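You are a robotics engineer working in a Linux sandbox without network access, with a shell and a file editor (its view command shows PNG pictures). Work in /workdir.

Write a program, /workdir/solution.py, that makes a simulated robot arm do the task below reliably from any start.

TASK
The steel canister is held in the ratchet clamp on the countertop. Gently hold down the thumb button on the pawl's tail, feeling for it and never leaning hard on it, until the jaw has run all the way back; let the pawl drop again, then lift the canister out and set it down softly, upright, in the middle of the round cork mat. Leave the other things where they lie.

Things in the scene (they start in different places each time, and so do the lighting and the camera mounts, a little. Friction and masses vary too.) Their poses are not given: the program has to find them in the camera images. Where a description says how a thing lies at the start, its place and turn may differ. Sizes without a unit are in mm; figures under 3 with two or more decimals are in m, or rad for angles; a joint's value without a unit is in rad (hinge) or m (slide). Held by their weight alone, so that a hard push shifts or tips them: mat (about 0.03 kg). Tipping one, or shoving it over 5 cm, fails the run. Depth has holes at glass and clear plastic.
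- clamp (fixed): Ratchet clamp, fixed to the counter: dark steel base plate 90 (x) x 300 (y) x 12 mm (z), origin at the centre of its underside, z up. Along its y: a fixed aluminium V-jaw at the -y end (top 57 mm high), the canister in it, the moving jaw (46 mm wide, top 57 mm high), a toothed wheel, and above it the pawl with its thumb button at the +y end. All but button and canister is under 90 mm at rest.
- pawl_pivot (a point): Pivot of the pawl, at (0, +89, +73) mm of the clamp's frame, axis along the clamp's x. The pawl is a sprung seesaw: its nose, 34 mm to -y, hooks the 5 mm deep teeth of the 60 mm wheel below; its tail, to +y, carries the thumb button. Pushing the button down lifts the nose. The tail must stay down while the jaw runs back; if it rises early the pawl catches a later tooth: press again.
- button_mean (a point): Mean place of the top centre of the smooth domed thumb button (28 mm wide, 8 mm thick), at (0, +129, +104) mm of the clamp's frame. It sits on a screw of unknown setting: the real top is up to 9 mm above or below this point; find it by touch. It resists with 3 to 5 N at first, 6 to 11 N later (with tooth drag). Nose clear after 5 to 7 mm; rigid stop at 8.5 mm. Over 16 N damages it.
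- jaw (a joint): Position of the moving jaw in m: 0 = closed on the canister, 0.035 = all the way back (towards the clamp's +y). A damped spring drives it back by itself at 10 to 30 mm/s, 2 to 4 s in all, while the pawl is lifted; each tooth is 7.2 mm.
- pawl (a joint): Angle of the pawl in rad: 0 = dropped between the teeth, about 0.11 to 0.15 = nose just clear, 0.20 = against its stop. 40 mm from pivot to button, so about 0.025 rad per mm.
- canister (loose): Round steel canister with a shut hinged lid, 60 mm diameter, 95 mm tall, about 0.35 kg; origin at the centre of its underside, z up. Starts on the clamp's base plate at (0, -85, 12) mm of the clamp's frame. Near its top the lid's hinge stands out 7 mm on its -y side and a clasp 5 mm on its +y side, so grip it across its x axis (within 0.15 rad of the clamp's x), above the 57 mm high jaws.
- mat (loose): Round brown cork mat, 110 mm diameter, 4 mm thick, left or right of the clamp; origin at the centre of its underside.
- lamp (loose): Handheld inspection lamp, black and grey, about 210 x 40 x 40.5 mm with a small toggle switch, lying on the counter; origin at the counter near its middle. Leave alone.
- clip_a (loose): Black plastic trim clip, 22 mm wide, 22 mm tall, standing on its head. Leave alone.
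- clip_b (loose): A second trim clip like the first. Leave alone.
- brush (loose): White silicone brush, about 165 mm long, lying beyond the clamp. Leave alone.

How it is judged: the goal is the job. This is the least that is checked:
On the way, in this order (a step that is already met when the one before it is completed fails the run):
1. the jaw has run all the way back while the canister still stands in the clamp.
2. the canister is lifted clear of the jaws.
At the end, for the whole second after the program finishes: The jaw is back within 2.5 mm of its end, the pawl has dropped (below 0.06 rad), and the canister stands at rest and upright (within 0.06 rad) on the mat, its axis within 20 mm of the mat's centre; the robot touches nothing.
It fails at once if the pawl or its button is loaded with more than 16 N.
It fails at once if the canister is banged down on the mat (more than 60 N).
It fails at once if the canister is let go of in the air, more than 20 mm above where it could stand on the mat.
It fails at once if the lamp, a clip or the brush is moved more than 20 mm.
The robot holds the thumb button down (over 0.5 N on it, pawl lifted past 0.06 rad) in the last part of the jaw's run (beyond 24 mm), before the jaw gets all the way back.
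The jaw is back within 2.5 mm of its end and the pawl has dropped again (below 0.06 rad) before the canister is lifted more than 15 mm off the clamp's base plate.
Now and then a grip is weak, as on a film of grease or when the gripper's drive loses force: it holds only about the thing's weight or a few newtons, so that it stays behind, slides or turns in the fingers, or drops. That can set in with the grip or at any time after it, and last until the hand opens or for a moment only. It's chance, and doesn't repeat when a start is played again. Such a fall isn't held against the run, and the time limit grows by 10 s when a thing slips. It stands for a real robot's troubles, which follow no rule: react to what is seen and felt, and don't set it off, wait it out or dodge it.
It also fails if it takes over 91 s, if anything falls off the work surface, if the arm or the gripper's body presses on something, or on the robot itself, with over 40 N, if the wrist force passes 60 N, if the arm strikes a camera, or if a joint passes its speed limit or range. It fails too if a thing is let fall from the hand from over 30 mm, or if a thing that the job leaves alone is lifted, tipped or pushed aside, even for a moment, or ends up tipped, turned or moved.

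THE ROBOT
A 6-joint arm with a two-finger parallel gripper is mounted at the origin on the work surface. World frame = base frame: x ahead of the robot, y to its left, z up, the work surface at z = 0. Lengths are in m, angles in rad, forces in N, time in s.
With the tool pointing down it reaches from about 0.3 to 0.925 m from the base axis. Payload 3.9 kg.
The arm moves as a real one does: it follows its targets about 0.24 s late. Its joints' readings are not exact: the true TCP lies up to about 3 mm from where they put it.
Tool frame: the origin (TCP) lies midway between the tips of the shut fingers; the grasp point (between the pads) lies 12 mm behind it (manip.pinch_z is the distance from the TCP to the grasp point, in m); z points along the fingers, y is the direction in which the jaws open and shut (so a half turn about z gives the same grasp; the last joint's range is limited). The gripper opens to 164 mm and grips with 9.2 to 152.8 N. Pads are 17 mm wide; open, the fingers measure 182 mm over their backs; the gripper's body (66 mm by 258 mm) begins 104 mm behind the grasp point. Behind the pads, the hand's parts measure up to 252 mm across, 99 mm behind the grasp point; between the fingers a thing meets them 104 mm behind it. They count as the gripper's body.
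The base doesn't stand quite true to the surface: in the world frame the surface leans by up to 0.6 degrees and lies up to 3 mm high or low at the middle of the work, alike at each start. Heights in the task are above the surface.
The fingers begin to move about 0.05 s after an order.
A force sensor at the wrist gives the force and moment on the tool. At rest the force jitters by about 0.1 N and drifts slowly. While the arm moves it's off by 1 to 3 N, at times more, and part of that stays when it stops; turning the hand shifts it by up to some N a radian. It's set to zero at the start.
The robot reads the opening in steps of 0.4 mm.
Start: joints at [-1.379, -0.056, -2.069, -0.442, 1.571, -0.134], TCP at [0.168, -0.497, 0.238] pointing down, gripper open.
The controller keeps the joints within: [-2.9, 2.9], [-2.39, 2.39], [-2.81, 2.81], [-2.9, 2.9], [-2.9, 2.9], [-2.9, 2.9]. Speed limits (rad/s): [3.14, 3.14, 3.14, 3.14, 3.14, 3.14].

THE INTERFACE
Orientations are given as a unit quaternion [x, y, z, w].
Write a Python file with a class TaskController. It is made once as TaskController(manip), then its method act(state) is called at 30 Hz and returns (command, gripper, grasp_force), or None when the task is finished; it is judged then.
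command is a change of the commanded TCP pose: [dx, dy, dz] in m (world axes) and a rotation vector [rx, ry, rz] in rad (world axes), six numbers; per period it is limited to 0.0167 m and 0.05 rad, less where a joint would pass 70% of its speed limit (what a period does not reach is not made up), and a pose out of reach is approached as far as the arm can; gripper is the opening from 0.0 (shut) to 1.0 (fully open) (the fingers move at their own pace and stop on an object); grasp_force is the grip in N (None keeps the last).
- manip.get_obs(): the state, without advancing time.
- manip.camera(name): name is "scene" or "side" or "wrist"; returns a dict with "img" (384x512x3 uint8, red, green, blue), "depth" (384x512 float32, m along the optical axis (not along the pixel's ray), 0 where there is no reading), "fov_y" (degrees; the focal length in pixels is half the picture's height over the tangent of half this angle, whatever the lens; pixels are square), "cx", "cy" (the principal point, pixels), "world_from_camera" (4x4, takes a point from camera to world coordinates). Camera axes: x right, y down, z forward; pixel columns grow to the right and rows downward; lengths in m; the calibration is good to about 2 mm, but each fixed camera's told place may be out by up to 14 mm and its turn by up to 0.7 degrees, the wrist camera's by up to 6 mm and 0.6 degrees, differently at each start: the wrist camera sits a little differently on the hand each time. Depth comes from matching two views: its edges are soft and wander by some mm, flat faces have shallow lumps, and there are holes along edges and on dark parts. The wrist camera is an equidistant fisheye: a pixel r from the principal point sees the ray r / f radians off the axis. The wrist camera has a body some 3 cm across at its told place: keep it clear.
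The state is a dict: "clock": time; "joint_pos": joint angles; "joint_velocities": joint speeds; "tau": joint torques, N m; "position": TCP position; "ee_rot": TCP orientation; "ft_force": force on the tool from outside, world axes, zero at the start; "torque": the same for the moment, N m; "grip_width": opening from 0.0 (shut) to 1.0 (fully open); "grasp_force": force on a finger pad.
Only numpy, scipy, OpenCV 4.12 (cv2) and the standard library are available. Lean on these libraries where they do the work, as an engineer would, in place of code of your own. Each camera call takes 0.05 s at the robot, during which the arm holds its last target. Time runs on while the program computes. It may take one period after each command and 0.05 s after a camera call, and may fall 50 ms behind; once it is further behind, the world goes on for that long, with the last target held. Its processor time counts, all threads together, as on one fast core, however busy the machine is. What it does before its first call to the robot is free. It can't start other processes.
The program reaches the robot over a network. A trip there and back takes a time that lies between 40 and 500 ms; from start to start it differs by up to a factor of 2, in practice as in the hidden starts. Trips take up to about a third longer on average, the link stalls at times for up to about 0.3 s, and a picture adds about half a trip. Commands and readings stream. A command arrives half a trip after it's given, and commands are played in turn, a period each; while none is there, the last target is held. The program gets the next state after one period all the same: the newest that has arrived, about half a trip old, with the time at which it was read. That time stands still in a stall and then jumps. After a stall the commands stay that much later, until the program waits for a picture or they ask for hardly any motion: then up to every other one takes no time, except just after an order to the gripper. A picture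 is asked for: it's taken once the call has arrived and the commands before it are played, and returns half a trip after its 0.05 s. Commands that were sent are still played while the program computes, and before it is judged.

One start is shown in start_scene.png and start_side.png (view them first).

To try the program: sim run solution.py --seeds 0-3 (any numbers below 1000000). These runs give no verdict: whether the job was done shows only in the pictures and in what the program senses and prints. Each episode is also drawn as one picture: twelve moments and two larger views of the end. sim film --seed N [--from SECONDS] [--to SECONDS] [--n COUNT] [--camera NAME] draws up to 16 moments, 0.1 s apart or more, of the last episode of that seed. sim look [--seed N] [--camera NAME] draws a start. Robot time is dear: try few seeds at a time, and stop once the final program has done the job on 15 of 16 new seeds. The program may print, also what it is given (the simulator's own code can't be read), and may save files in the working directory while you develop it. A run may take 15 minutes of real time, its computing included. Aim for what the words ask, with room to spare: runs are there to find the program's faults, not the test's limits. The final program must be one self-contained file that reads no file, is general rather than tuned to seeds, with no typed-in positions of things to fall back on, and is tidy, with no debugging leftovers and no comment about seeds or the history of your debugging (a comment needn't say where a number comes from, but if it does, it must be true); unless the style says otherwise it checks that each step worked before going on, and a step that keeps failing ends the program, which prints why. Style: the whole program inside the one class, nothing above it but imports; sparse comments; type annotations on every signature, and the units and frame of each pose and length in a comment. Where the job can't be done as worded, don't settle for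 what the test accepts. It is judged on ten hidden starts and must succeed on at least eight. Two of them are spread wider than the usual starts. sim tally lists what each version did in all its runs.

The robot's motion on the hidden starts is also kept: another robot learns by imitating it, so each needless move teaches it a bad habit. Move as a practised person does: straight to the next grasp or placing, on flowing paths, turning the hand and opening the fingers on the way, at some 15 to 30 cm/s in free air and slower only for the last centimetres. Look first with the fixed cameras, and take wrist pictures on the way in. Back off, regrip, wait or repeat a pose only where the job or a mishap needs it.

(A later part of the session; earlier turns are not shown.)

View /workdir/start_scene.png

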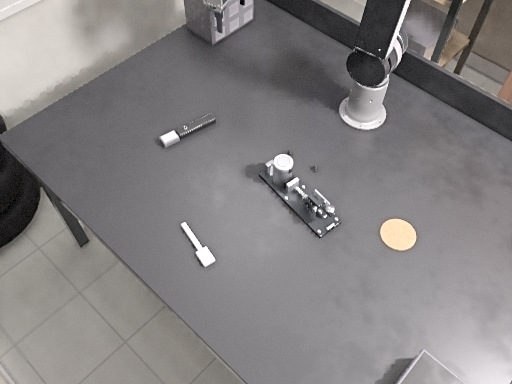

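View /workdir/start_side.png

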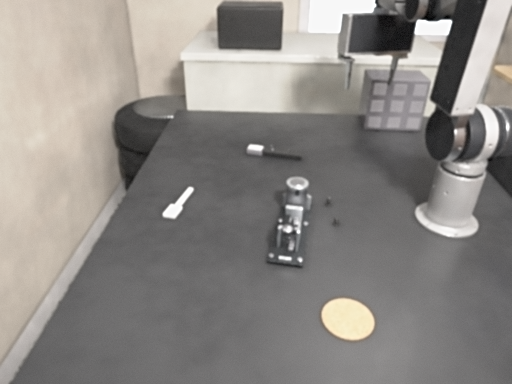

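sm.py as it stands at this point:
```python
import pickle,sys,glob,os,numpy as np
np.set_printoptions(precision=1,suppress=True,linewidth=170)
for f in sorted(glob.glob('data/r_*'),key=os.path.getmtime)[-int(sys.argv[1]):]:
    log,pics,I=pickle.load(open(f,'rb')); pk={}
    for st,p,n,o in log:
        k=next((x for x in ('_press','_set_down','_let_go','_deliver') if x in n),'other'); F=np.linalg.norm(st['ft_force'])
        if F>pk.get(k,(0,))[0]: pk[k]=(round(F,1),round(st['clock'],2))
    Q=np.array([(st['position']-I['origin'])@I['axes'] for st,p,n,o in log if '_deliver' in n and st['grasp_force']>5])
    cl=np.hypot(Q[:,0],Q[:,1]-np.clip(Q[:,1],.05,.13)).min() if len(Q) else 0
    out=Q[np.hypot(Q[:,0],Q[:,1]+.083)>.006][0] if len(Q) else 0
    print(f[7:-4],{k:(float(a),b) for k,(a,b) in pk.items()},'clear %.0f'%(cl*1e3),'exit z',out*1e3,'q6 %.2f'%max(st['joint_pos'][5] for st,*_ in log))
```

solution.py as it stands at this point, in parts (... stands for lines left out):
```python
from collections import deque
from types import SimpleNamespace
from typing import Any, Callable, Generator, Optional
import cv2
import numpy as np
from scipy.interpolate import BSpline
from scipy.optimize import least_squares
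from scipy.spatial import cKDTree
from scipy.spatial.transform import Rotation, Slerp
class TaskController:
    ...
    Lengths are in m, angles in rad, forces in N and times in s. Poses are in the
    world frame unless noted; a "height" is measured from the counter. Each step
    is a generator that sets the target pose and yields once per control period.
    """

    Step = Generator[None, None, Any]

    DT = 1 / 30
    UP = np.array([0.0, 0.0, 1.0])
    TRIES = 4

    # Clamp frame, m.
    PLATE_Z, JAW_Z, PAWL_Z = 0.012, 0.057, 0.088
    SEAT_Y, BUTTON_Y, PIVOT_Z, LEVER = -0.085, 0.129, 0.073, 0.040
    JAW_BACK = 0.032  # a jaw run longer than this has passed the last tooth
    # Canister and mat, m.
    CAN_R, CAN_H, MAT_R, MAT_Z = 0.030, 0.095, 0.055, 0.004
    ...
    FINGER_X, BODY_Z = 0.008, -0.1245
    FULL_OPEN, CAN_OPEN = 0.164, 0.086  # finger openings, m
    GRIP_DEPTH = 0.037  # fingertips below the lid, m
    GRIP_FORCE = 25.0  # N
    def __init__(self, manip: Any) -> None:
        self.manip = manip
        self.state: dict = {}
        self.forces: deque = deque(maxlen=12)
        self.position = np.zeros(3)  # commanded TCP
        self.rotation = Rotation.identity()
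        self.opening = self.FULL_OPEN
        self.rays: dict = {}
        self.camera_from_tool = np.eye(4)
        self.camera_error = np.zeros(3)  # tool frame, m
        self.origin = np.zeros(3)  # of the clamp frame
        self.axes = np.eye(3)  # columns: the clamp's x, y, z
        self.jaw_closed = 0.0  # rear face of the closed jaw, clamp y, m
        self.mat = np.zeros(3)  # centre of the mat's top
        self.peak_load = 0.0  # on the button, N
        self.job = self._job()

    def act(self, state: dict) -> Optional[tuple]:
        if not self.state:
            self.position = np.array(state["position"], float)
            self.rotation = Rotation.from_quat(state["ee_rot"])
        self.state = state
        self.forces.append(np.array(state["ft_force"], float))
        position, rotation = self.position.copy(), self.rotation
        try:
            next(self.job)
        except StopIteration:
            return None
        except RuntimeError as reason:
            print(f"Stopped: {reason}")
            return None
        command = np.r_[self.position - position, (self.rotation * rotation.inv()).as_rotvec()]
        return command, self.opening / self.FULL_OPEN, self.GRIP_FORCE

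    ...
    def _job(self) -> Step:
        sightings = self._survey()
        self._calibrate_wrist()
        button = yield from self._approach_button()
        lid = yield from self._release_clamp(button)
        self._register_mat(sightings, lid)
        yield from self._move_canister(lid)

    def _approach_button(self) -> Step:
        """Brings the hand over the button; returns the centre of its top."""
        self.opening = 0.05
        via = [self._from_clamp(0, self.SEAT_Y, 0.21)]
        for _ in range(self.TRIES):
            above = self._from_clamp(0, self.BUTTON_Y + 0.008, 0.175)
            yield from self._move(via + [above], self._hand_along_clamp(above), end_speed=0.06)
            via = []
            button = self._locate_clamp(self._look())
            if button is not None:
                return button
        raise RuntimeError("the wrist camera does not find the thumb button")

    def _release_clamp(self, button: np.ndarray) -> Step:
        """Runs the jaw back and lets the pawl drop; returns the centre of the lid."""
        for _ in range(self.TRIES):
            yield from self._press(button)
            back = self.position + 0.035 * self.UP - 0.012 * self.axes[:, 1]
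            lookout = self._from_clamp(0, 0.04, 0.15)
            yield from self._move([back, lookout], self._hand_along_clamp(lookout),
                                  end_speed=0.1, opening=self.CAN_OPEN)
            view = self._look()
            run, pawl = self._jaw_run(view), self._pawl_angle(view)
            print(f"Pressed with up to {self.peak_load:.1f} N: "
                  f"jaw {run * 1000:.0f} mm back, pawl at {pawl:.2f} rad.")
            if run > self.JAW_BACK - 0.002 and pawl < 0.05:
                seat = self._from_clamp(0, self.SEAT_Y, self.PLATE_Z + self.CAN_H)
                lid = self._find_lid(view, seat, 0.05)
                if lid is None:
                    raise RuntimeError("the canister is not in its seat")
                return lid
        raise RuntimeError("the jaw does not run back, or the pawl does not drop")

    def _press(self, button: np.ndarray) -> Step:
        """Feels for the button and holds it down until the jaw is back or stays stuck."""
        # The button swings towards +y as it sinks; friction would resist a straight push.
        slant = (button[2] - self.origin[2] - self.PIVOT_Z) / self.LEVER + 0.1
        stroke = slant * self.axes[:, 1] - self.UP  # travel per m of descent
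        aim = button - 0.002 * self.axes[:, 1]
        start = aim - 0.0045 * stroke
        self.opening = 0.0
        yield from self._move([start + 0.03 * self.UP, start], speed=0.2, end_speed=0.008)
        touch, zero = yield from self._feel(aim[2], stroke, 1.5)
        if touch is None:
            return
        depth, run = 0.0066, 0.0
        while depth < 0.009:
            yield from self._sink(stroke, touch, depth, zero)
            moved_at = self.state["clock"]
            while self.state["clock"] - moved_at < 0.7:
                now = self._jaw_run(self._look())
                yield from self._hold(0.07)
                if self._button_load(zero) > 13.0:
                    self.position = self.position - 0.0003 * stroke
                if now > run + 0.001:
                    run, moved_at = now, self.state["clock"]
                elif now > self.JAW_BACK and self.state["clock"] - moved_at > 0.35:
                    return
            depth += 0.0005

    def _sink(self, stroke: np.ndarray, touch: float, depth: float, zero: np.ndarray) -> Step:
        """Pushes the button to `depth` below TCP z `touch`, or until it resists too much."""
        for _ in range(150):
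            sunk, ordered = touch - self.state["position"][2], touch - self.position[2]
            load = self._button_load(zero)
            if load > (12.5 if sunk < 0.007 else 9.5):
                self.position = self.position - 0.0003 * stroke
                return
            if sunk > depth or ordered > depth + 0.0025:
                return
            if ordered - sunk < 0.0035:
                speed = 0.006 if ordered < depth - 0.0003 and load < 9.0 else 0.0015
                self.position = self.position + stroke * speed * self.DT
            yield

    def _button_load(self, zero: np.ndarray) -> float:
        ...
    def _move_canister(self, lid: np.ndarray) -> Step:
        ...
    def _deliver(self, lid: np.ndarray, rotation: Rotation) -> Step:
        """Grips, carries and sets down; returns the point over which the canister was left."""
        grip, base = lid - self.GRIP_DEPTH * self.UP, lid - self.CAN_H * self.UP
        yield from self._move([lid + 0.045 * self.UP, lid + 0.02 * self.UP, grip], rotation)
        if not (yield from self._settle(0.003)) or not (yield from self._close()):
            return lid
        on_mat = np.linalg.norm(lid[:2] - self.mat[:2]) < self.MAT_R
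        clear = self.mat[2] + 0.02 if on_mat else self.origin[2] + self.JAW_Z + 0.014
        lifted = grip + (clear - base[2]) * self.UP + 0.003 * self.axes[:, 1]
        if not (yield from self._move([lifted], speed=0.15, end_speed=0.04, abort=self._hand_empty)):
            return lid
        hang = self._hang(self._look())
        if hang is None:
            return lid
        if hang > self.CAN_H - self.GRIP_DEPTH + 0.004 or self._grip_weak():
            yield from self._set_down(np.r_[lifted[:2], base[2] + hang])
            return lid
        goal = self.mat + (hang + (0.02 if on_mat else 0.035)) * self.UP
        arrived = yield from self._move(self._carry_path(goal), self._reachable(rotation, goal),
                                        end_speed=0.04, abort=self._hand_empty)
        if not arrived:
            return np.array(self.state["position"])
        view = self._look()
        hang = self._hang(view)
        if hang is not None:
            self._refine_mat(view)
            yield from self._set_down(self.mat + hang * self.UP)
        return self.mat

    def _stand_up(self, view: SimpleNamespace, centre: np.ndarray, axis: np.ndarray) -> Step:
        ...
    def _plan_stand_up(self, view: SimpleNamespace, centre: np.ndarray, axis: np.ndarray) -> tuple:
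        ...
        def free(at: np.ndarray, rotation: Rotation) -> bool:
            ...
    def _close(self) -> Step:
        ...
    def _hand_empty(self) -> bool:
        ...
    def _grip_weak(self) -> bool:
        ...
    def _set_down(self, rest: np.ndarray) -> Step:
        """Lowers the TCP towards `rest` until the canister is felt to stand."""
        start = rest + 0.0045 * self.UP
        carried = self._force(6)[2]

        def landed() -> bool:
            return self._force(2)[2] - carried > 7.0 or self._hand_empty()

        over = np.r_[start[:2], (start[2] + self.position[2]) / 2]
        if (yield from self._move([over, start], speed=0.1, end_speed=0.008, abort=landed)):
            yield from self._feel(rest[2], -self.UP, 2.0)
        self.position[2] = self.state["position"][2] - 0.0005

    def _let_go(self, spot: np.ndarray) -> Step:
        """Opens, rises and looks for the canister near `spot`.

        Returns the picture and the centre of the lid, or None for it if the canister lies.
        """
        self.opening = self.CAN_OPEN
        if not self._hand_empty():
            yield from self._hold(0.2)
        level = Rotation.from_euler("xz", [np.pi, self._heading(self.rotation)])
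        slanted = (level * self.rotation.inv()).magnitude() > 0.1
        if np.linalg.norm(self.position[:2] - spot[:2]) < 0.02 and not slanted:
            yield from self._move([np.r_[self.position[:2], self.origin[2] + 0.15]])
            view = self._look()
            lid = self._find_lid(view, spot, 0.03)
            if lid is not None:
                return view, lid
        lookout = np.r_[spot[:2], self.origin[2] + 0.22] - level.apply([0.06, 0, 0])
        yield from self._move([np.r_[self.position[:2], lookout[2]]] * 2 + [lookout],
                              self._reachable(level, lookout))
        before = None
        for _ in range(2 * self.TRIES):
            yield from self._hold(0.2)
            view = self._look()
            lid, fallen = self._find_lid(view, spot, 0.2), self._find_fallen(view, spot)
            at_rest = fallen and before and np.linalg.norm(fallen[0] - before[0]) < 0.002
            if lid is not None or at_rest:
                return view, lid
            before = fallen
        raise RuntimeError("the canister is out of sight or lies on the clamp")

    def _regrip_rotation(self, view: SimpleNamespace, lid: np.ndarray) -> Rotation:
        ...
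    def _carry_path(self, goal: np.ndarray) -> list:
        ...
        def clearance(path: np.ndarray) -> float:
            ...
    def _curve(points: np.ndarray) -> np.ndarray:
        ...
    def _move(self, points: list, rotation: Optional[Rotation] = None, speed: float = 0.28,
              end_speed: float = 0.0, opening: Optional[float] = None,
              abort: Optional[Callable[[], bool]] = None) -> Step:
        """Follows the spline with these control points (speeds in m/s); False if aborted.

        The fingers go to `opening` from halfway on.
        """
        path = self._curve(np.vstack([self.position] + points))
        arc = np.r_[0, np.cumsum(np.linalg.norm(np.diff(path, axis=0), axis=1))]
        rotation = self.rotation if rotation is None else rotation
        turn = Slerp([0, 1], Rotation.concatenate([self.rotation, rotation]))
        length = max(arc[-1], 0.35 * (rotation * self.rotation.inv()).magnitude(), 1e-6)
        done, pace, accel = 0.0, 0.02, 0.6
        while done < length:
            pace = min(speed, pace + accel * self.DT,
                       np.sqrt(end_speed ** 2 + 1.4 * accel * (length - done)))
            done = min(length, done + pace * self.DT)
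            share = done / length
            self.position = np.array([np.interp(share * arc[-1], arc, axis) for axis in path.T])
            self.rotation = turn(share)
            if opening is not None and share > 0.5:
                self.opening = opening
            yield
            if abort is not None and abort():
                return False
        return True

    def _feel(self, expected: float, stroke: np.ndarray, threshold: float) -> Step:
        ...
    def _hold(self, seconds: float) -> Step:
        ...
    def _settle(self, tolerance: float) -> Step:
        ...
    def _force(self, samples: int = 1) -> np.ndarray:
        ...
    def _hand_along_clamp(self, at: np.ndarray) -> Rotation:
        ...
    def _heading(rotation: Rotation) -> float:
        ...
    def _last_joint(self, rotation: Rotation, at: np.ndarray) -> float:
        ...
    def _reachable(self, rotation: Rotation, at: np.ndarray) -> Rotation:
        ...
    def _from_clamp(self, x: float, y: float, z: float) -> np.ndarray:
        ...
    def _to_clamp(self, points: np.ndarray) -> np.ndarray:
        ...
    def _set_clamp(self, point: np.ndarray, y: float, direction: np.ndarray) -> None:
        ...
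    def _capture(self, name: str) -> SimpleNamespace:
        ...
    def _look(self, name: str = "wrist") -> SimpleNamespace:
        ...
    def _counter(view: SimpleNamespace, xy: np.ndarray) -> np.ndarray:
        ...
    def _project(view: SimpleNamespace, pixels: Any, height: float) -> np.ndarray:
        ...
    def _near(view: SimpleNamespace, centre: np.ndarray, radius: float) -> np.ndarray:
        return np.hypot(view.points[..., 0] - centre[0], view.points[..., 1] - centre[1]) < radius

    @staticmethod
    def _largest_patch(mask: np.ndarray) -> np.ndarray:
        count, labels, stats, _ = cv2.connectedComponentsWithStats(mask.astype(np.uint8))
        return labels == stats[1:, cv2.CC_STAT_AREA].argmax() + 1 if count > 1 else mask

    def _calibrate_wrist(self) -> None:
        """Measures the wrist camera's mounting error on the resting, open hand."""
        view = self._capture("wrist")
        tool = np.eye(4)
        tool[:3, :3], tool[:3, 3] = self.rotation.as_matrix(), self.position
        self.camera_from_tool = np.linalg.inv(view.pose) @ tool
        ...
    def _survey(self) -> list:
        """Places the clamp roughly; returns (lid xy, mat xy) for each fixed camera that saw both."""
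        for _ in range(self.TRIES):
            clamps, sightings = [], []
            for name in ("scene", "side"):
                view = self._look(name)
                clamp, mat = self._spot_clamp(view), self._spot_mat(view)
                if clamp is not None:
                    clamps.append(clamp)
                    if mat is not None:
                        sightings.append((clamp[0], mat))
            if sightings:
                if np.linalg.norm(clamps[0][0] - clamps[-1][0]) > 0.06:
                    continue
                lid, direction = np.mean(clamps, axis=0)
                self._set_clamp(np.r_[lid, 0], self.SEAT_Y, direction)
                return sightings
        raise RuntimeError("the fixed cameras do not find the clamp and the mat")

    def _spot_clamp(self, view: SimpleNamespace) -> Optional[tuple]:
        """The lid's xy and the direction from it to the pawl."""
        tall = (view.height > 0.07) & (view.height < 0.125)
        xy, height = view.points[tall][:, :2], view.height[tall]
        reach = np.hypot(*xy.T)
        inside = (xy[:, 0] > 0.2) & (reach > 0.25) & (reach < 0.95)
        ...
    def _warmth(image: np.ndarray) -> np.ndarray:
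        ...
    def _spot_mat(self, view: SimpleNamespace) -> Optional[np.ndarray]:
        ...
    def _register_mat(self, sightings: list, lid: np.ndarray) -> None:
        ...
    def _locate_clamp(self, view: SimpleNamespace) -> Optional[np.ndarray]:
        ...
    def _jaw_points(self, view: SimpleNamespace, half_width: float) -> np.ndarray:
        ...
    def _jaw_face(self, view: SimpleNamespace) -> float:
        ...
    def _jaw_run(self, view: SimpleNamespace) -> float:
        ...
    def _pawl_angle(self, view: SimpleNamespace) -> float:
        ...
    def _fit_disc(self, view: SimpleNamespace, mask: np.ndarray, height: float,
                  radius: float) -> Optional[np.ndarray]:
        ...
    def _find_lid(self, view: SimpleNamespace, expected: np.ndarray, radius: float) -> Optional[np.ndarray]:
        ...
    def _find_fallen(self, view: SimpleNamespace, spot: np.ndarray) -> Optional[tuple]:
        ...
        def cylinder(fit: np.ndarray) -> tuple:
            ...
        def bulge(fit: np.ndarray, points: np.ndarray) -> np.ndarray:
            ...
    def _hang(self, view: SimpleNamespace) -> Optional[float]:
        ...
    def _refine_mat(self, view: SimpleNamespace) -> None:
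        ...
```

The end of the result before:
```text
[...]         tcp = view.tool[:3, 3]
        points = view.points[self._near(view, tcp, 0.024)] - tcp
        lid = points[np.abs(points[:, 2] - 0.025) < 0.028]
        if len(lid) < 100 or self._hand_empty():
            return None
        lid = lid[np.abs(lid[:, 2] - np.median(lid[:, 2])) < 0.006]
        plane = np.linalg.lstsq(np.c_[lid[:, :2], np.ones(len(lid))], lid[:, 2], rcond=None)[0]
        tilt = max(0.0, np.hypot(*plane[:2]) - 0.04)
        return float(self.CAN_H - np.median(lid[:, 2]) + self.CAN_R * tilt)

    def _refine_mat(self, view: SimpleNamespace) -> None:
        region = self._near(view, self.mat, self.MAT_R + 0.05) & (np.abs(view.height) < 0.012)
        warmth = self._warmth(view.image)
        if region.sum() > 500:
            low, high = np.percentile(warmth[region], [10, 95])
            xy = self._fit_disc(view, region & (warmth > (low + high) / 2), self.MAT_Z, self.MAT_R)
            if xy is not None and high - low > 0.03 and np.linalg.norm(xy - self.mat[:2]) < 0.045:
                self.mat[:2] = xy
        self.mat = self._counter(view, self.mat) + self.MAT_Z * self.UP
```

```bash
cd /workdir; python3 - <<'E'
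s=open('solution.py').read()
def rep(a,b,new):
    global s
    i=s.index(a); j=s.index(b,i); s=s[:i]+new+s[j:]
def sub(a,b):
    global s
    assert s.count(a)==1,a
    s=s.replace(a,b)
sub("""        self.position = np.zeros(3)  # commanded TCP
        self.rotation = Rotation.identity()
""","""        self.position = np.zeros(3)  # target of the TCP, world frame, m
        self.rotation = Rotation.identity()  # target, world from tool
        self.sent = np.zeros(3)  # the target as far as it has been commanded, world frame, m
""")
sub("""            self.position = np.array(state["position"], float)
""","""            self.position = np.array(state["position"], float)
            self.sent = self.position.copy()
""")
sub("        position, rotation = self.position.copy(), self.rotation\n","        rotation = self.rotation\n")
sub("""        command = np.r_[self.position - position, (self""","""        shift = self.position - self.sent
        shift *= self.MAX_SHIFT / max(self.MAX_SHIFT, np.linalg.norm(shift))
        self.sent += shift
        command = np.r_[shift, (self""")
sub("    DT = 1 / 30\n","    DT = 1 / 30\n    MAX_SHIFT = 0.012  # m per period\n")
sub("self.opening = self.FULL_OPEN\n        self.rays","self.opening = self.FULL_OPEN  # m\n        self.rays")
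sub("self.camera_from_tool = np.eye(4)\n","self.camera_from_tool = np.eye(4)  # as told, m\n")
sub("# of the clamp frame","# of the clamp frame, world frame, m")
sub("# centre of the mat's top","# centre of the mat's top, world frame, m")
sub("        depth, run = 0.0066, 0.0\n","        depth, run = 0.0066, 0.0  # of the button and the jaw, m; deeper only if the jaw waits\n")
sub("""            if load > (12.5 if""","""            if load > (12.5 if""")
sub("""        yield from self._move([lid + 0.045 * self.UP, lid""","""        if (rotation * self.rotation.inv()).magnitude() > 0.3:
            yield from self._move([lid + 0.06 * self.UP], rotation, end_speed=0.1)
        yield from self._move([lid + 0.045 * self.UP, lid""")
rep("        over = np.r_[start[:2], (start[2]","    def _let_go(",'''        for _ in range(self.TRIES):
            over = np.r_[start[:2], (start[2] + self.position[2]) / 2]
            if (yield from self._move([over, start], speed=0.1, end_speed=0.008, abort=landed)):
                yield from self._feel(rest[2], -self.UP, 2.0)
            self.position[2] = self.state["position"][2] - 0.0005
            if self.position[2] < rest[2] + 0.008 or self._hand_empty():
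                return
            # A touch well above the expected place counts only if the weight stays off the hand.
            yield from self._hold(0.4)
            if self._force(4)[2] - carried > 2.0:
                return
        raise RuntimeError("the canister is not felt to stand")

''')
open('solution.py','w').write(s)
E
(cat solution.py dbg_tail.py; cat <<'E'
QUIET=('_spot_clamp','_spot_mat','_calibrate_wrist')
_D=TaskController
class TaskController(_D):
    a=b=0
    def _feel(s,e,st,th):
        t,z=yield from super()._feel(e,st,th)
        s.a+=1
        return (t+.003 if s.a==1 else t),z
    def _set_down(s,rest):
        s.b+=1
        yield from super()._set_down(rest+([.016,.012,0] if s.b==1 else 0))
E
) > d4.py; sim run d4.py --seeds 11; python3 sm.py 1; sed -n 305,520p solution.py
```

```text
seed 11: ran (27.19 s)
  peaks (forces smoothed over 0.04 s; joint_speed as a share of its limit): {'wrist_N': 8.14, 'joint_speed': 0.26}
  printed:
    3.78 _locate_clamp [668.1 111.1 107.7] 
    7.17 _jaw_run 0.7 pawl 0.066 F [-2.2 -2.1  6.5]
    7.42 _jaw_run 0.4 pawl 0.074 F [-1.1 -1.3  5.7]
    7.67 _jaw_run 0.9 pawl 0.074 F [-1.3 -1.6  6.1]
    7.92 _jaw_run 0.7 pawl 0.080 F [-1.3 -1.8  5.8]
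    8.18 _jaw_run 0.8 pawl 0.075 F [-1.1 -1.8  5.9]
    8.43 _jaw_run 0.7 pawl 0.085 F [-1.3 -1.6  5.9]
    9.37 _jaw_run 3.2 pawl 0.084 F [-1.1 -0.8  5.4]
    9.63 _jaw_run 8.2 pawl 0.117 F [ 0.4 -0.3  4.4]
    9.88 _jaw_run 13.2 pawl 0.116 F [ 0.8 -0.4  5. ]
    10.14 _jaw_run 17.9 pawl 0.109 F [ 1.  -0.5  5. ]
    10.39 _jaw_run 22.4 pawl 0.103 F [ 1.2 -0.6  4.8]
    10.64 _jaw_run 26.8 pawl 0.096 F [ 1.1 -0.7  4.9]
    10.90 _jaw_run 30.8 pawl 0.114 F [ 1.  -0.7  4.6]
    11.16 _jaw_run 34.7 pawl 0.118 F [ 1.1 -0.8  4.9]
    11.40 _jaw_run 34.4 pawl 0.115 F [ 1.1 -0.9  4.8]
    11.67 _jaw_run 34.4 pawl 0.110 F [ 1.1 -0.7  4.5]
    12.62 _jaw_run 33.2 pawl -0.001 F [-0.7 -0.8  1. ]
    Pressed with up to 7.8 N: jaw 33 mm back, pawl at -0.00 rad.
    12.62 _find_lid [599.8 -91.3 105.1] 
    12.62 _register_mat None [ 5.832e+02 -3.606e+02 -1.000e-01]
    15.32 _hang 58.1 
    16.94 _hang 58.2 
    16.94 _refine_mat None [ 580.6 -357.6    3.3]
    20.32 _find_lid [ 596.2 -347.1   99.1] 
    20.32 _find_fallen None 
    20.32 _refine_mat None [ 579.8 -355.7    3.6]
    The canister stands 19 mm from the middle of the mat.
    22.61 _hang 58.6 
    23.10 _hang 58.6 
    23.10 _refine_mat None [ 580.5 -356.4    3.1]
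    25.66 _find_lid [ 580.6 -357.3   98.9] 
    25.66 _refine_mat None [ 580.5 -356.2    3.3]
    The canister stands 1 mm from the middle of the mat.
    tag 11616_5924
seed 11 drawn, picture: /workdir/pics/film_33_11.png
1 run
11616_5924 {'other': (5.6, 12.12), '_press': (8.2, 9.31), '_deliver': (7.0, 15.12), '_set_down': (3.7, 17.17), '_let_go': (9.6, 18.93)} clear 133 exit z [  2.  -89.8 128.7] q6 1.97
            if (yield from self._move([over, start], speed=0.1, end_speed=0.008, abort=landed)):
                yield from self._feel(rest[2], -self.UP, 2.0)
            self.position[2] = self.state["position"][2] - 0.0005
            if self.position[2] < rest[2] + 0.008 or self._hand_empty():
                return
            # A touch well above the expected place counts only if the weight stays off the hand.
            yield from self._hold(0.4)
            if self._force(4)[2] - carried > 2.0:
                return
        raise RuntimeError("the canister is not felt to stand")

    def _let_go(self, spot: np.ndarray) -> Step:
        """Opens, rises and looks for the canister near `spot`.

        Returns the picture and the centre of the lid, or None for it if the canister lies.
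        """
        self.opening = self.CAN_OPEN
        if not self._hand_empty():
            yield from self._hold(0.2)
        level = Rotation.from_euler("xz", [np.pi, self._heading(self.rotation)])
        slanted = (level * self.rotation.inv()).magnitude() > 0.1
        if np.linalg.norm(self.position[:2] - spot[:2]) < 0.02 and not slanted:
            yield from self._move([np.r_[self.position[:2], self.origin[2] + 0.15]])
            view = self._look()
            lid = self._find_lid(view, spot, 0.03)
            if lid is not None:
                return view, lid
        lookout = np.r_[spot[:2], self.origin[2] + 0.22] - level.apply([0.06, 0, 0])
        yield from self._move([np.r_[self.position[:2], lookout[2]]] * 2 + [lookout],
                              self._reachable(level, lookout))
        before = None
        for _ in range(2 * self.TRIES):
            yield from self._hold(0.2)
            view = self._look()
            lid, fallen = self._find_lid(view, spot, 0.2), self._find_fallen(view, spot)
            at_rest = fallen and before and np.linalg.norm(fallen[0] - before[0]) < 0.002
            if lid is not None or at_rest:
                return view, lid
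            before = fallen
        raise RuntimeError("the canister is out of sight or lies on the clamp")

    def _regrip_rotation(self, view: SimpleNamespace, lid: np.ndarray) -> Rotation:
        """A hand pose whose fingers miss the hinge, the clasp and whatever stands near."""
        if np.linalg.norm(self._to_clamp(lid)[:2] - [0, self.SEAT_Y]) < 0.02:
            return self._hand_along_clamp(lid)
        points = view.points[self._near(view, lid, 0.08)] - lid
        points = points[(points[:, 2] > -self.GRIP_DEPTH - 0.008) & (points[:, 2] < 0.02)]
        outside = np.hypot(points[:, 0], points[:, 1]) > self.CAN_R + 0.003
        best, best_cost = self.rotation, np.inf
        for turn in np.arange(-1.6, 1.61, 0.1):
            rotation = self._reachable(Rotation.from_rotvec([0, 0, turn]) * self.rotation, lid)
            x, y, _ = rotation.inv().apply(points[outside]).T
            cost = np.sum((np.abs(x) < 0.02) & (np.abs(y) < self.CAN_OPEN / 2 + 0.015)) + 20 * abs(turn)
            if cost < best_cost:
                best, best_cost = rotation, cost
        return best

    def _carry_path(self, goal: np.ndarray) -> list:
        """Control points of a low path to `goal` that bends round the pawl if need be."""
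        start, end = self._to_clamp(self.position), self._to_clamp(goal)
        over = np.r_[end[:2], max(start[2] - 0.005, end[2])]
        sideways = np.cross(self.UP, over - start)
        sideways /= np.linalg.norm(sideways) + 1e-9

        def clearance(path: np.ndarray) -> float:
            return np.hypot(path[:, 0], path[:, 1] - np.clip(path[:, 1], 0.05, 0.13)).min()

        wanted = min(0.085, clearance(np.vstack([start, end])) - 0.003)
        for bend in sorted(np.arange(-0.25, 0.251, 0.01), key=abs):
            via = start + np.outer([0.25, 0.6, 1], over - start) + np.outer([bend, bend, 0], sideways)
            if clearance(self._curve(np.vstack([start, via, end]))) > wanted:
                return [self._from_clamp(*point) for point in via] + [goal]
        rise = 0.09 * self.UP
        return [self.position + rise] * 3 + [goal + rise + 0.03 * self.UP] * 2 + [goal]

    # Motion

    @staticmethod
    def _curve(points: np.ndarray) -> np.ndarray:
        degree = min(3, len(points) - 1)
        knots = np.r_[[0] * degree, np.linspace(0, 1, len(points) - degree + 1), [1] * degree]
        return BSpline(knots, points, degree)(np.linspace(0, 1, 120))

    def _move(self, points: list, rotation: Optional[Rotation] = None, speed: float = 0.28,
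              end_speed: float = 0.0, opening: Optional[float] = None,
              abort: Optional[Callable[[], bool]] = None) -> Step:
        """Follows the spline with these control points (speeds in m/s); False if aborted.

        The fingers go to `opening` from halfway on.
        """
        path = self._curve(np.vstack([self.position] + points))
        arc = np.r_[0, np.cumsum(np.linalg.norm(np.diff(path, axis=0), axis=1))]
        rotation = self.rotation if rotation is None else rotation
        turn = Slerp([0, 1], Rotation.concatenate([self.rotation, rotation]))
        length = max(arc[-1], 0.35 * (rotation * self.rotation.inv()).magnitude(), 1e-6)
        done, pace, accel = 0.0, 0.02, 0.6
        while done < length:
            pace = min(speed, pace + accel * self.DT,
                       np.sqrt(end_speed ** 2 + 1.4 * accel * (length - done)))
            done = min(length, done + pace * self.DT)
            share = done / length
            self.position = np.array([np.interp(share * arc[-1], arc, axis) for axis in path.T])
            self.rotation = turn(share)
            if opening is not None and share > 0.5:
                self.opening = opening
            yield
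            if abort is not None and abort():
                return False
        return True

    def _feel(self, expected: float, stroke: np.ndarray, threshold: float) -> Step:
        """Creeps along `stroke` (per m of descent) until pushed back by `threshold`.

        Returns the TCP z of the touch, which is `expected`, or None, and the force before it.
        """
        along = stroke / np.linalg.norm(stroke)
        zero = self._force(6)
        for _ in range(150):
            z = self.state["position"][2]
            near = z < expected + 0.0035
            if (zero - self._force(2)) @ along > (threshold if near else threshold + 3.0):
                return z + 0.0003, zero
            if not near:
                zero = np.mean(list(self.forces)[-8:-2], axis=0)
            if z < expected - 0.006:
                break
            # The target never leads by much, so a late reading cannot build up force.
            if z - self.position[2] < 0.004:
                self.position = self.position + stroke * 0.007 * self.DT
            yield
        return None, zero

    def _hold(self, seconds: float) -> Step:
        for _ in range(round(seconds / self.DT)):
            yield

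    def _settle(self, tolerance: float) -> Step:
        """Waits for the TCP to come within `tolerance` of its target; False if it does not."""
        for _ in range(45):
            if np.linalg.norm(self.state["position"] - self.position) < tolerance:
                return True
            yield
        return False

    def _force(self, samples: int = 1) -> np.ndarray:
        return np.mean(list(self.forces)[-samples:], axis=0)

    def _hand_along_clamp(self, at: np.ndarray) -> Rotation:
        """Tool down, fingers across the clamp, wrist camera towards the clamp's -y."""
        yaw = np.arctan2(-self.axes[1, 1], -self.axes[0, 1])
        return self._reachable(Rotation.from_euler("xz", [np.pi, yaw]), at)

    @staticmethod
    def _heading(rotation: Rotation) -> float:
        """The hand's yaw, read from the direction in which the fingers open."""
        jaws = rotation.apply([0, 1, 0])
        return float(np.arctan2(jaws[0], -jaws[1]))

    def _last_joint(self, rotation: Rotation, at: np.ndarray) -> float:
        """Roughly where the last joint ends up if the hand turns the short way to this pose."""
        here, heading = np.arctan2(self.position[1], self.position[0]), self._heading(self.rotation)
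        joint, turn = np.angle(np.exp(1j * np.array([here - heading, self._heading(rotation) - heading])))
        return float(joint + np.arctan2(at[1], at[0]) - here - turn)

    def _reachable(self, rotation: Rotation, at: np.ndarray) -> Rotation:
        """Turns a hand pose about the vertical just enough to keep the last joint in range."""
        joint = self._last_joint(rotation, at)
        return Rotation.from_rotvec([0, 0, joint - np.clip(joint, -2.6, 2.8)]) * rotation

    def _from_clamp(self, x: float, y: float, z: float) -> np.ndarray:
        return self.origin + self.axes @ [x, y, z]

    def _to_clamp(self, points: np.ndarray) -> np.ndarray:
        return (points - self.origin) @ self.axes

    def _set_clamp(self, point: np.ndarray, y: float, direction: np.ndarray) -> None:
        """Places the clamp frame from a point on its axis (at clamp `y`) and its +y direction."""
        ahead = np.r_[direction[:2] / np.linalg.norm(direction[:2]), 0]
        self.axes = np.column_stack([np.cross(ahead, self.UP), ahead, self.UP])
        self.origin = point - y * ahead

    # Seeing

    def _capture(self, name: str) -> SimpleNamespace:
        """A picture with its rays (scaled to unit depth) and pose."""
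        shot = self.manip.camera(name)
        if name not in self.rays:
            rows, columns = shot["depth"].shape
            focal = rows / 2 / np.tan(np.radians(shot["fov_y"]) / 2)
            x, y = np.meshgrid((np.arange(columns) - shot["cx"]) / focal,
                               (np.arange(rows) - shot["cy"]) / focal)
            stretch = 1.0
            if name == "wrist":
                angle = np.hypot(x, y) + 1e-9
                stretch = np.tan(angle) / angle
            self.rays[name] = np.dstack([x * stretch, y * stretch, np.ones_like(x)]).astype(np.float32)
        rows = 300 if name == "wrist" else None  # the gripper's body fills the rest
        return SimpleNamespace(image=shot["img"][:rows], depth=shot["depth"][:rows],
                               rays=self.rays[name][:rows], pose=np.array(shot["world_from_camera"]))

    def _look(self, name: str = "wrist") -> SimpleNamespace:
        """A picture with world points (NaN in holes), the counter's plane and heights above it."""
        view = self._capture(name)
        view.eye = view.pose[:3, 3]
        if name == "wrist":
            view.tool = view.pose @ self.camera_from_tool
            view.eye = view.eye - view.tool[:3, :3] @ self.camera_error
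        view.rays = cv2.transform(view.rays, view.pose[:3, :3])
        depth = np.where(view.depth > 0, view.depth, np.nan)
        view.points = view.rays * depth[..., None] + view.eye.astype(np.float32)
        sample = view.points[::5, ::5].reshape(-1, 3).astype(float)
        sample = sample[(np.abs(sample[:, 2]) < 0.04) & (np.hypot(sample[:, 0], sample[:, 1]) < 1.0)]
        if len(sample) < 200:
            raise RuntimeError(f"the {name} camera does not see the counter")
        design = np.c_[sample[:, :2], np.ones(len(sample))]
        view.plane = np.array([0, 0, np.median(sample[:, 2])])
```

```bash
cd /workdir; python3 - <<'E'
s=open('solution.py').read()
s=s.replace("Returns the TCP z of the touch, which is `expected`, or None, and the force before it.","The touch is `expected` at this TCP z. Returns its TCP z (or None) and the force before it.")
open('solution.py','w').write(s)
E
sim run solution.py --seeds 100-107
```

```text
seed 100: ran (18.57 s)
  peaks (forces smoothed over 0.04 s; joint_speed as a share of its limit): {'wrist_N': 10.31, 'joint_speed': 0.26}
  printed:
    Pressed with up to 7.5 N: jaw 34 mm back, pawl at 0.01 rad.
    The canister stands 2 mm from the middle of the mat.
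seed 101: ran (18.99 s)
  peaks (forces smoothed over 0.04 s; joint_speed as a share of its limit): {'wrist_N': 9.92, 'joint_speed': 0.22}
  printed:
    Pressed with up to 7.2 N: jaw 33 mm back, pawl at 0.02 rad.
    The canister stands 1 mm from the middle of the mat.
seed 102: ran (17.83 s)
  peaks (forces smoothed over 0.04 s; joint_speed as a share of its limit): {'wrist_N': 13.08, 'joint_speed': 0.26}
  printed:
    Pressed with up to 7.2 N: jaw 35 mm back, pawl at 0.00 rad.
    The canister stands 2 mm from the middle of the mat.
seed 103: ran (17.84 s)
  peaks (forces smoothed over 0.04 s; joint_speed as a share of its limit): {'wrist_N': 26.88, 'joint_speed': 0.19}
  printed:
    Pressed with up to 8.1 N: jaw 34 mm back, pawl at 0.01 rad.
    The canister stands 6 mm from the middle of the mat.
seed 104: ran (19.36 s)
  peaks (forces smoothed over 0.04 s; joint_speed as a share of its limit): {'wrist_N': 10.89, 'joint_speed': 0.25}
  printed:
    Pressed with up to 7.9 N: jaw 33 mm back, pawl at 0.00 rad.
    The canister stands 3 mm from the middle of the mat.
seed 105: ran (19.31 s)
  peaks (forces smoothed over 0.04 s; joint_speed as a share of its limit): {'wrist_N': 10.76, 'joint_speed': 0.24}
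  printed:
    Pressed with up to 7.6 N: jaw 34 mm back, pawl at -0.01 rad.
    The canister stands 3 mm from the middle of the mat.
seed 106: ran (19.42 s)
  peaks (forces smoothed over 0.04 s; joint_speed as a share of its limit): {'wrist_N': 9.47, 'joint_speed': 0.24}
  printed:
    Pressed with up to 8.3 N: jaw 34 mm back, pawl at 0.01 rad.
    The canister stands 2 mm from the middle of the mat.
seed 107: ran (18.92 s)
  peaks (forces smoothed over 0.04 s; joint_speed as a share of its limit): {'wrist_N': 8.42, 'joint_speed': 0.26}
  printed:
    Pressed with up to 8.8 N: jaw 32 mm back, pawl at -0.01 rad.
    The canister stands 1 mm from the middle of the mat.
seed 100 drawn, picture: /workdir/pics/film_41_100.png
seed 101 drawn, picture: /workdir/pics/film_41_101.png
seed 102 drawn, picture: /workdir/pics/film_41_102.png
seed 103 drawn, picture: /workdir/pics/film_41_103.png
seed 104 drawn, picture: /workdir/pics/film_41_104.png
seed 105 drawn, picture: /workdir/pics/film_41_105.png
seed 106 drawn, picture: /workdir/pics/film_41_106.png
seed 107 drawn, picture: /workdir/pics/film_41_107.png
8 run
```

```bash
cd /workdir; sim run solution.py --seeds 108-115 | grep -v drawn; python3 - <<'E'
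import cv2,glob,numpy as np
fs=[sorted(glob.glob(f'pics/film_*_{s}.png'))[-1] for s in range(100,116)]
t=[cv2.resize(cv2.imread(f)[675:],(800,300)) for f in fs]
for k in (0,1): cv2.imwrite('ab'[k]+'.png',np.vstack([np.hstack(t[8*k+i:8*k+i+2]) for i in range(0,8,2)]))
E
```

View /workdir/a.png

View /workdir/b.png

```text
seed 108: ran (18.43 s)
  peaks (forces smoothed over 0.04 s; joint_speed as a share of its limit): {'wrist_N': 26.88, 'joint_speed': 0.26}
  printed:
    Pressed with up to 7.7 N: jaw 33 mm back, pawl at 0.02 rad.
    The canister stands 4 mm from the middle of the mat.
seed 109: ran (18.88 s)
  peaks (forces smoothed over 0.04 s; joint_speed as a share of its limit): {'wrist_N': 9.2, 'joint_speed': 0.26}
  printed:
    Pressed with up to 8.3 N: jaw 34 mm back, pawl at 0.00 rad.
    The canister stands 2 mm from the middle of the mat.
seed 110: ran (19.32 s)
  peaks (forces smoothed over 0.04 s; joint_speed as a share of its limit): {'wrist_N': 15.96, 'joint_speed': 0.22}
  printed:
    Pressed with up to 8.5 N: jaw 34 mm back, pawl at -0.00 rad.
    The canister stands 4 mm from the middle of the mat.
seed 111: ran (18.38 s)
  peaks (forces smoothed over 0.04 s; joint_speed as a share of its limit): {'wrist_N': 37.47, 'joint_speed': 0.26}
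  printed:
    Pressed with up to 8.3 N: jaw 34 mm back, pawl at 0.00 rad.
    The canister stands 1 mm from the middle of the mat.
seed 112: ran (18.66 s)
  peaks (forces smoothed over 0.04 s; joint_speed as a share of its limit): {'wrist_N': 12.38, 'joint_speed': 0.26}
  printed:
    Pressed with up to 8.1 N: jaw 34 mm back, pawl at -0.02 rad.
    The canister stands 4 mm from the middle of the mat.
seed 113: ran (20.48 s)
  peaks (forces smoothed over 0.04 s; joint_speed as a share of its limit): {'wrist_N': 29.79, 'joint_speed': 0.22}
  printed:
    Pressed with up to 8.8 N: jaw 34 mm back, pawl at -0.01 rad.
    The canister stands 223 mm from the middle of the mat.
    The canister stands 0 mm from the middle of the mat.
seed 114: ran (22.92 s)
  peaks (forces smoothed over 0.04 s; joint_speed as a share of its limit): {'wrist_N': 36.42, 'joint_speed': 0.21}
  printed:
    Pressed with up to 7.5 N: jaw 34 mm back, pawl at -0.00 rad.
    The canister stands 283 mm from the middle of the mat.
    The canister stands 283 mm from the middle of the mat.
    The canister stands 2 mm from the middle of the mat.
seed 115: ran (18.08 s)
  peaks (forces smoothed over 0.04 s; joint_speed as a share of its limit): {'wrist_N': 23.52, 'joint_speed': 0.25}
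  printed:
    Pressed with up to 9.1 N: jaw 35 mm back, pawl at -0.00 rad.
    The canister stands 3 mm from the middle of the mat.
8 run
```

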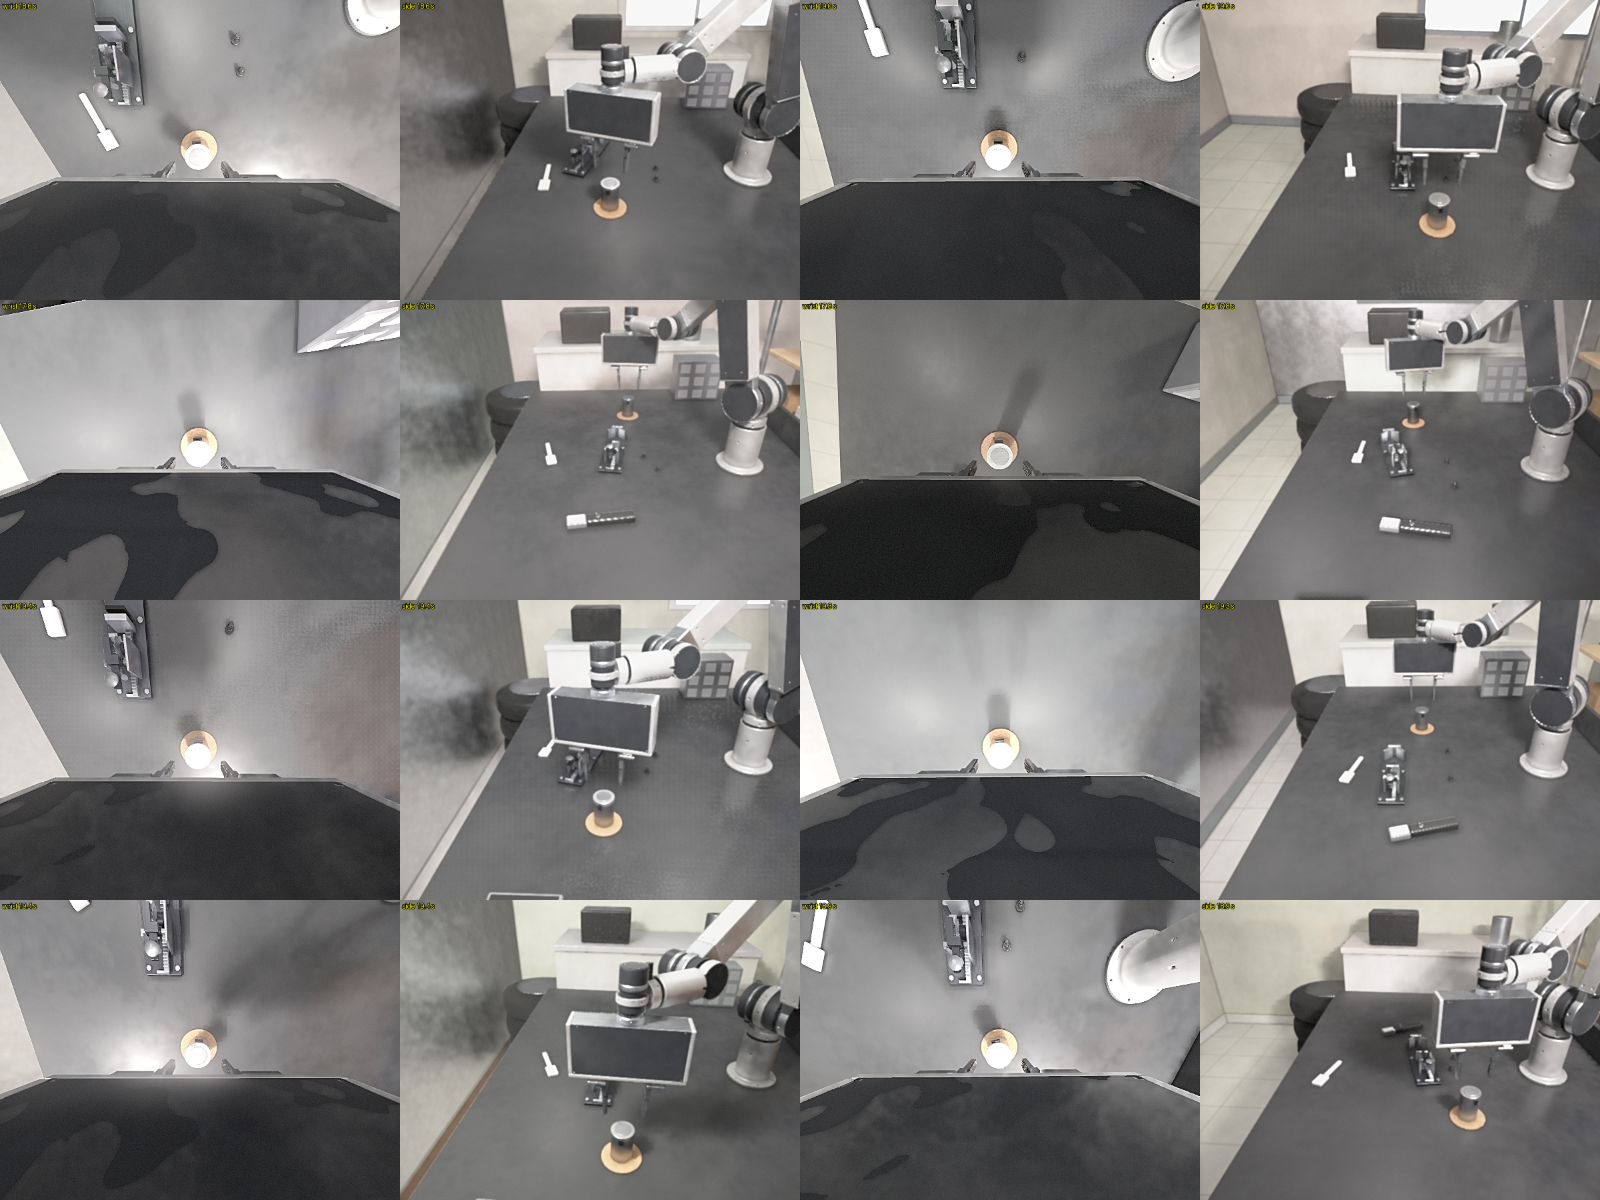

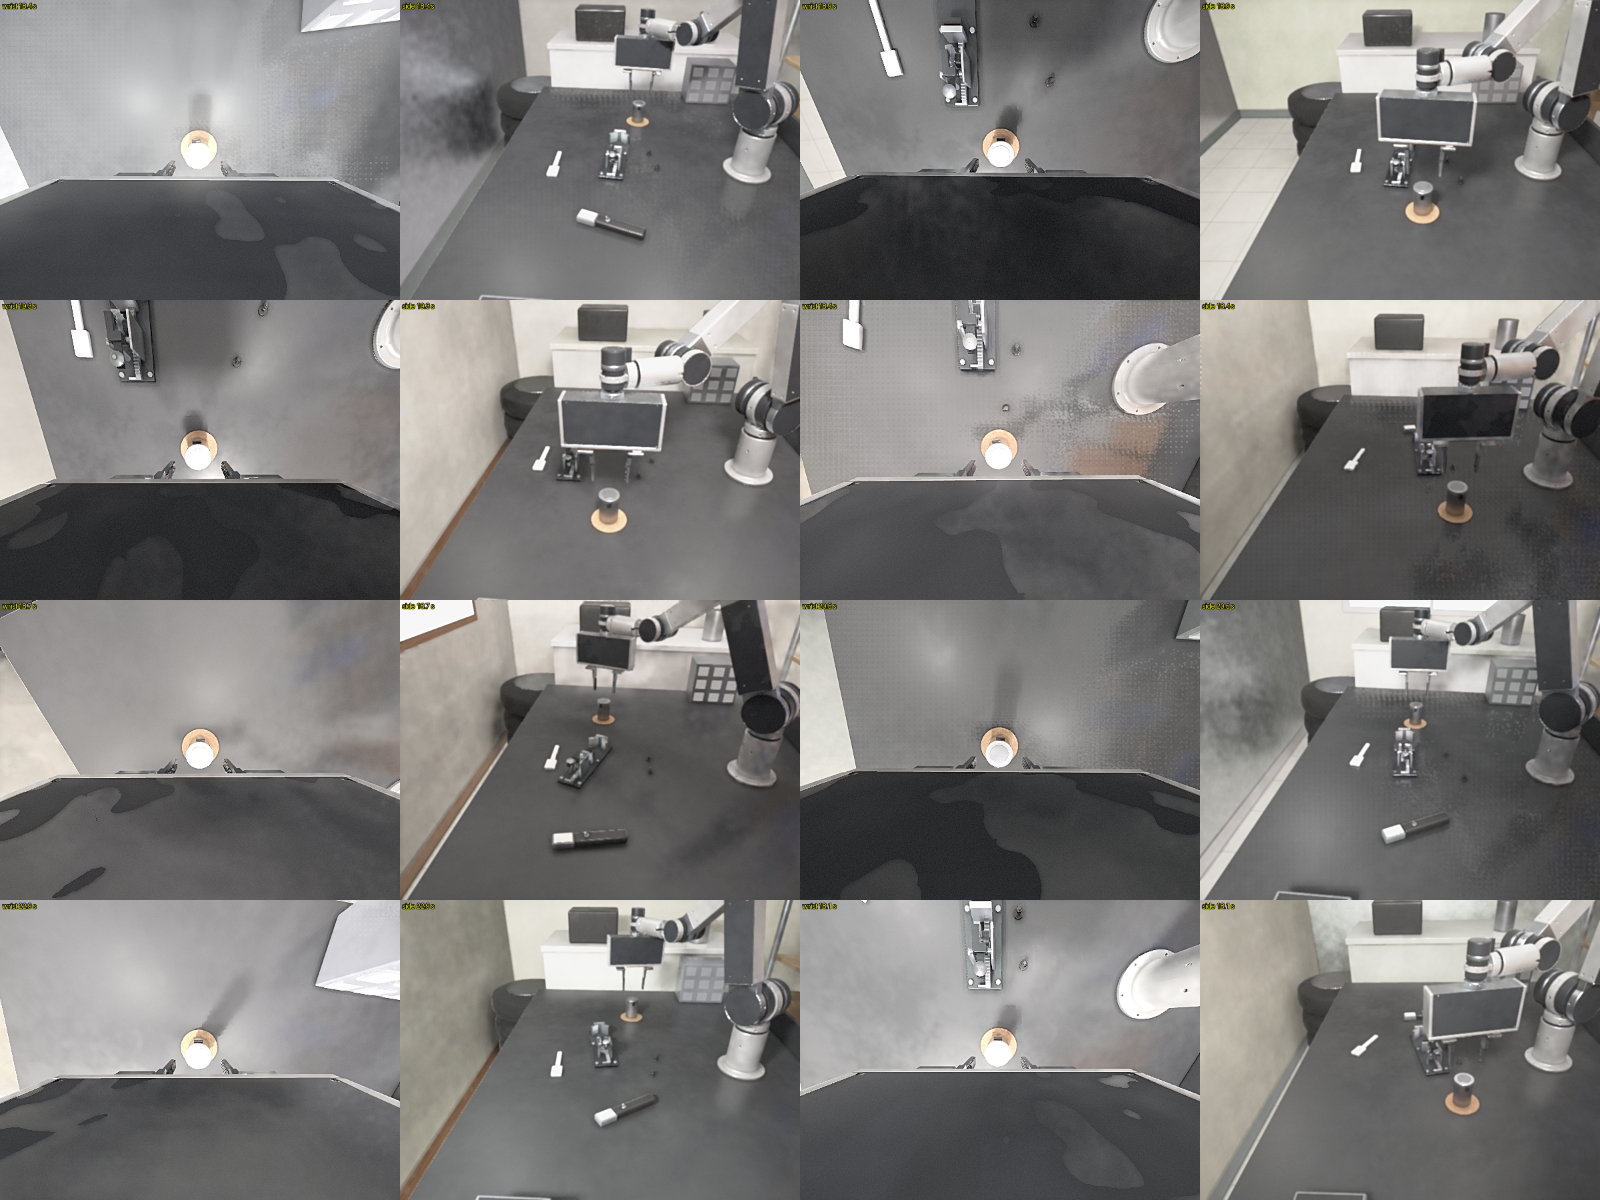

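```bash
cd /workdir; (cat solution.py dbg_tail.py; echo "QUIET=('_spot_clamp','_spot_mat','_jaw_run','_calibrate_wrist','_refine_mat')") > dbg.py; sim run dbg.py --seeds 111 | grep -v drawn;  sim run dbg.py --seeds 114 | grep -v drawn; sim run dbg.py --seeds 108 | grep -v drawn; python3 sm.py 3
```

```text
seed 111: ran (21.18 s)
  peaks (forces smoothed over 0.04 s; joint_speed as a share of its limit): {'wrist_N': 37.47, 'joint_speed': 0.26}
  printed:
    2.96 _locate_clamp [448.4   2.3  98.2] 
    Pressed with up to 8.3 N: jaw 34 mm back, pawl at 0.00 rad.
    9.34 _find_lid [ 473.8 -208.9  108.5] 
    9.34 _register_mat None [369.3 218.1   2.5]
    11.86 _hang 92.5 
    12.49 _find_lid [ 473.5 -209.4  107. ] 
    The canister stands 440 mm from the middle of the mat.
    14.62 _hang 58.6 
    16.94 _hang 58.6 
    19.62 _find_lid [369.2 223.1  96.2] 
    The canister stands 1 mm from the middle of the mat.
    tag 11744_5958
1 run
seed 114: ran (25.17 s)
  peaks (forces smoothed over 0.04 s; joint_speed as a share of its limit): {'wrist_N': 36.42, 'joint_speed': 0.21}
  printed:
    3.13 _locate_clamp [525.    4.7 108.6] 
    Pressed with up to 7.5 N: jaw 34 mm back, pawl at -0.00 rad.
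    9.27 _find_lid [ 556.6 -206.   107.8] 
    9.27 _register_mat None [ 404.6 -447.3    1.9]
    11.71 _hang 92.3 
    12.31 _find_lid [ 556.4 -206.4  106.5] 
    The canister stands 283 mm from the middle of the mat.
    14.38 _hang 65.5 
    17.22 _find_lid [ 557.5 -204.2  106.4] 
    The canister stands 285 mm from the middle of the mat.
    19.37 _hang 58.3 
    20.98 _hang 58.3 
    23.70 _find_lid [ 404.6 -449.8  100.3] 
    The canister stands 2 mm from the middle of the mat.
    tag 11858_5965
1 run
seed 108: ran (18.43 s)
  peaks (forces smoothed over 0.04 s; joint_speed as a share of its limit): {'wrist_N': 26.88, 'joint_speed': 0.26}
  printed:
    3.36 _locate_clamp [519.   80.7 100.7] 
    Pressed with up to 7.7 N: jaw 33 mm back, pawl at 0.02 rad.
    9.78 _find_lid [ 497.  -131.   107.5] 
    9.78 _register_mat None [ 399.7 -393.1    2.4]
    12.48 _hang 59.3 
    14.12 _hang 59.3 
    16.91 _find_lid [ 402.  -399.3  100.6] 
    The canister stands 4 mm from the middle of the mat.
    tag 11794_5965
1 run
11744_5958 {'other': (5.7, 8.81), '_press': (9.0, 5.67), '_deliver': (37.8, 11.39), '_set_down': (4.4, 16.94), '_let_go': (14.1, 18.75)} clear 88 exit z [ -5.3 -78.5 129.2] q6 1.83
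11858_5965 {'other': (4.4, 8.77), '_press': (7.6, 5.83), '_deliver': (47.0, 11.18), '_set_down': (6.6, 21.2), '_let_go': (9.1, 22.86)} clear 130 exit z [ -5.3 -88.3 129.5] q6 1.33
11794_5965 {'other': (5.4, 9.05), '_press': (8.1, 6.31), '_deliver': (27.9, 11.92), '_set_down': (4.9, 14.84), '_let_go': (12.1, 16.11)} clear 132 exit z [ -1.8 -89.7 129. ] q6 1.73
```

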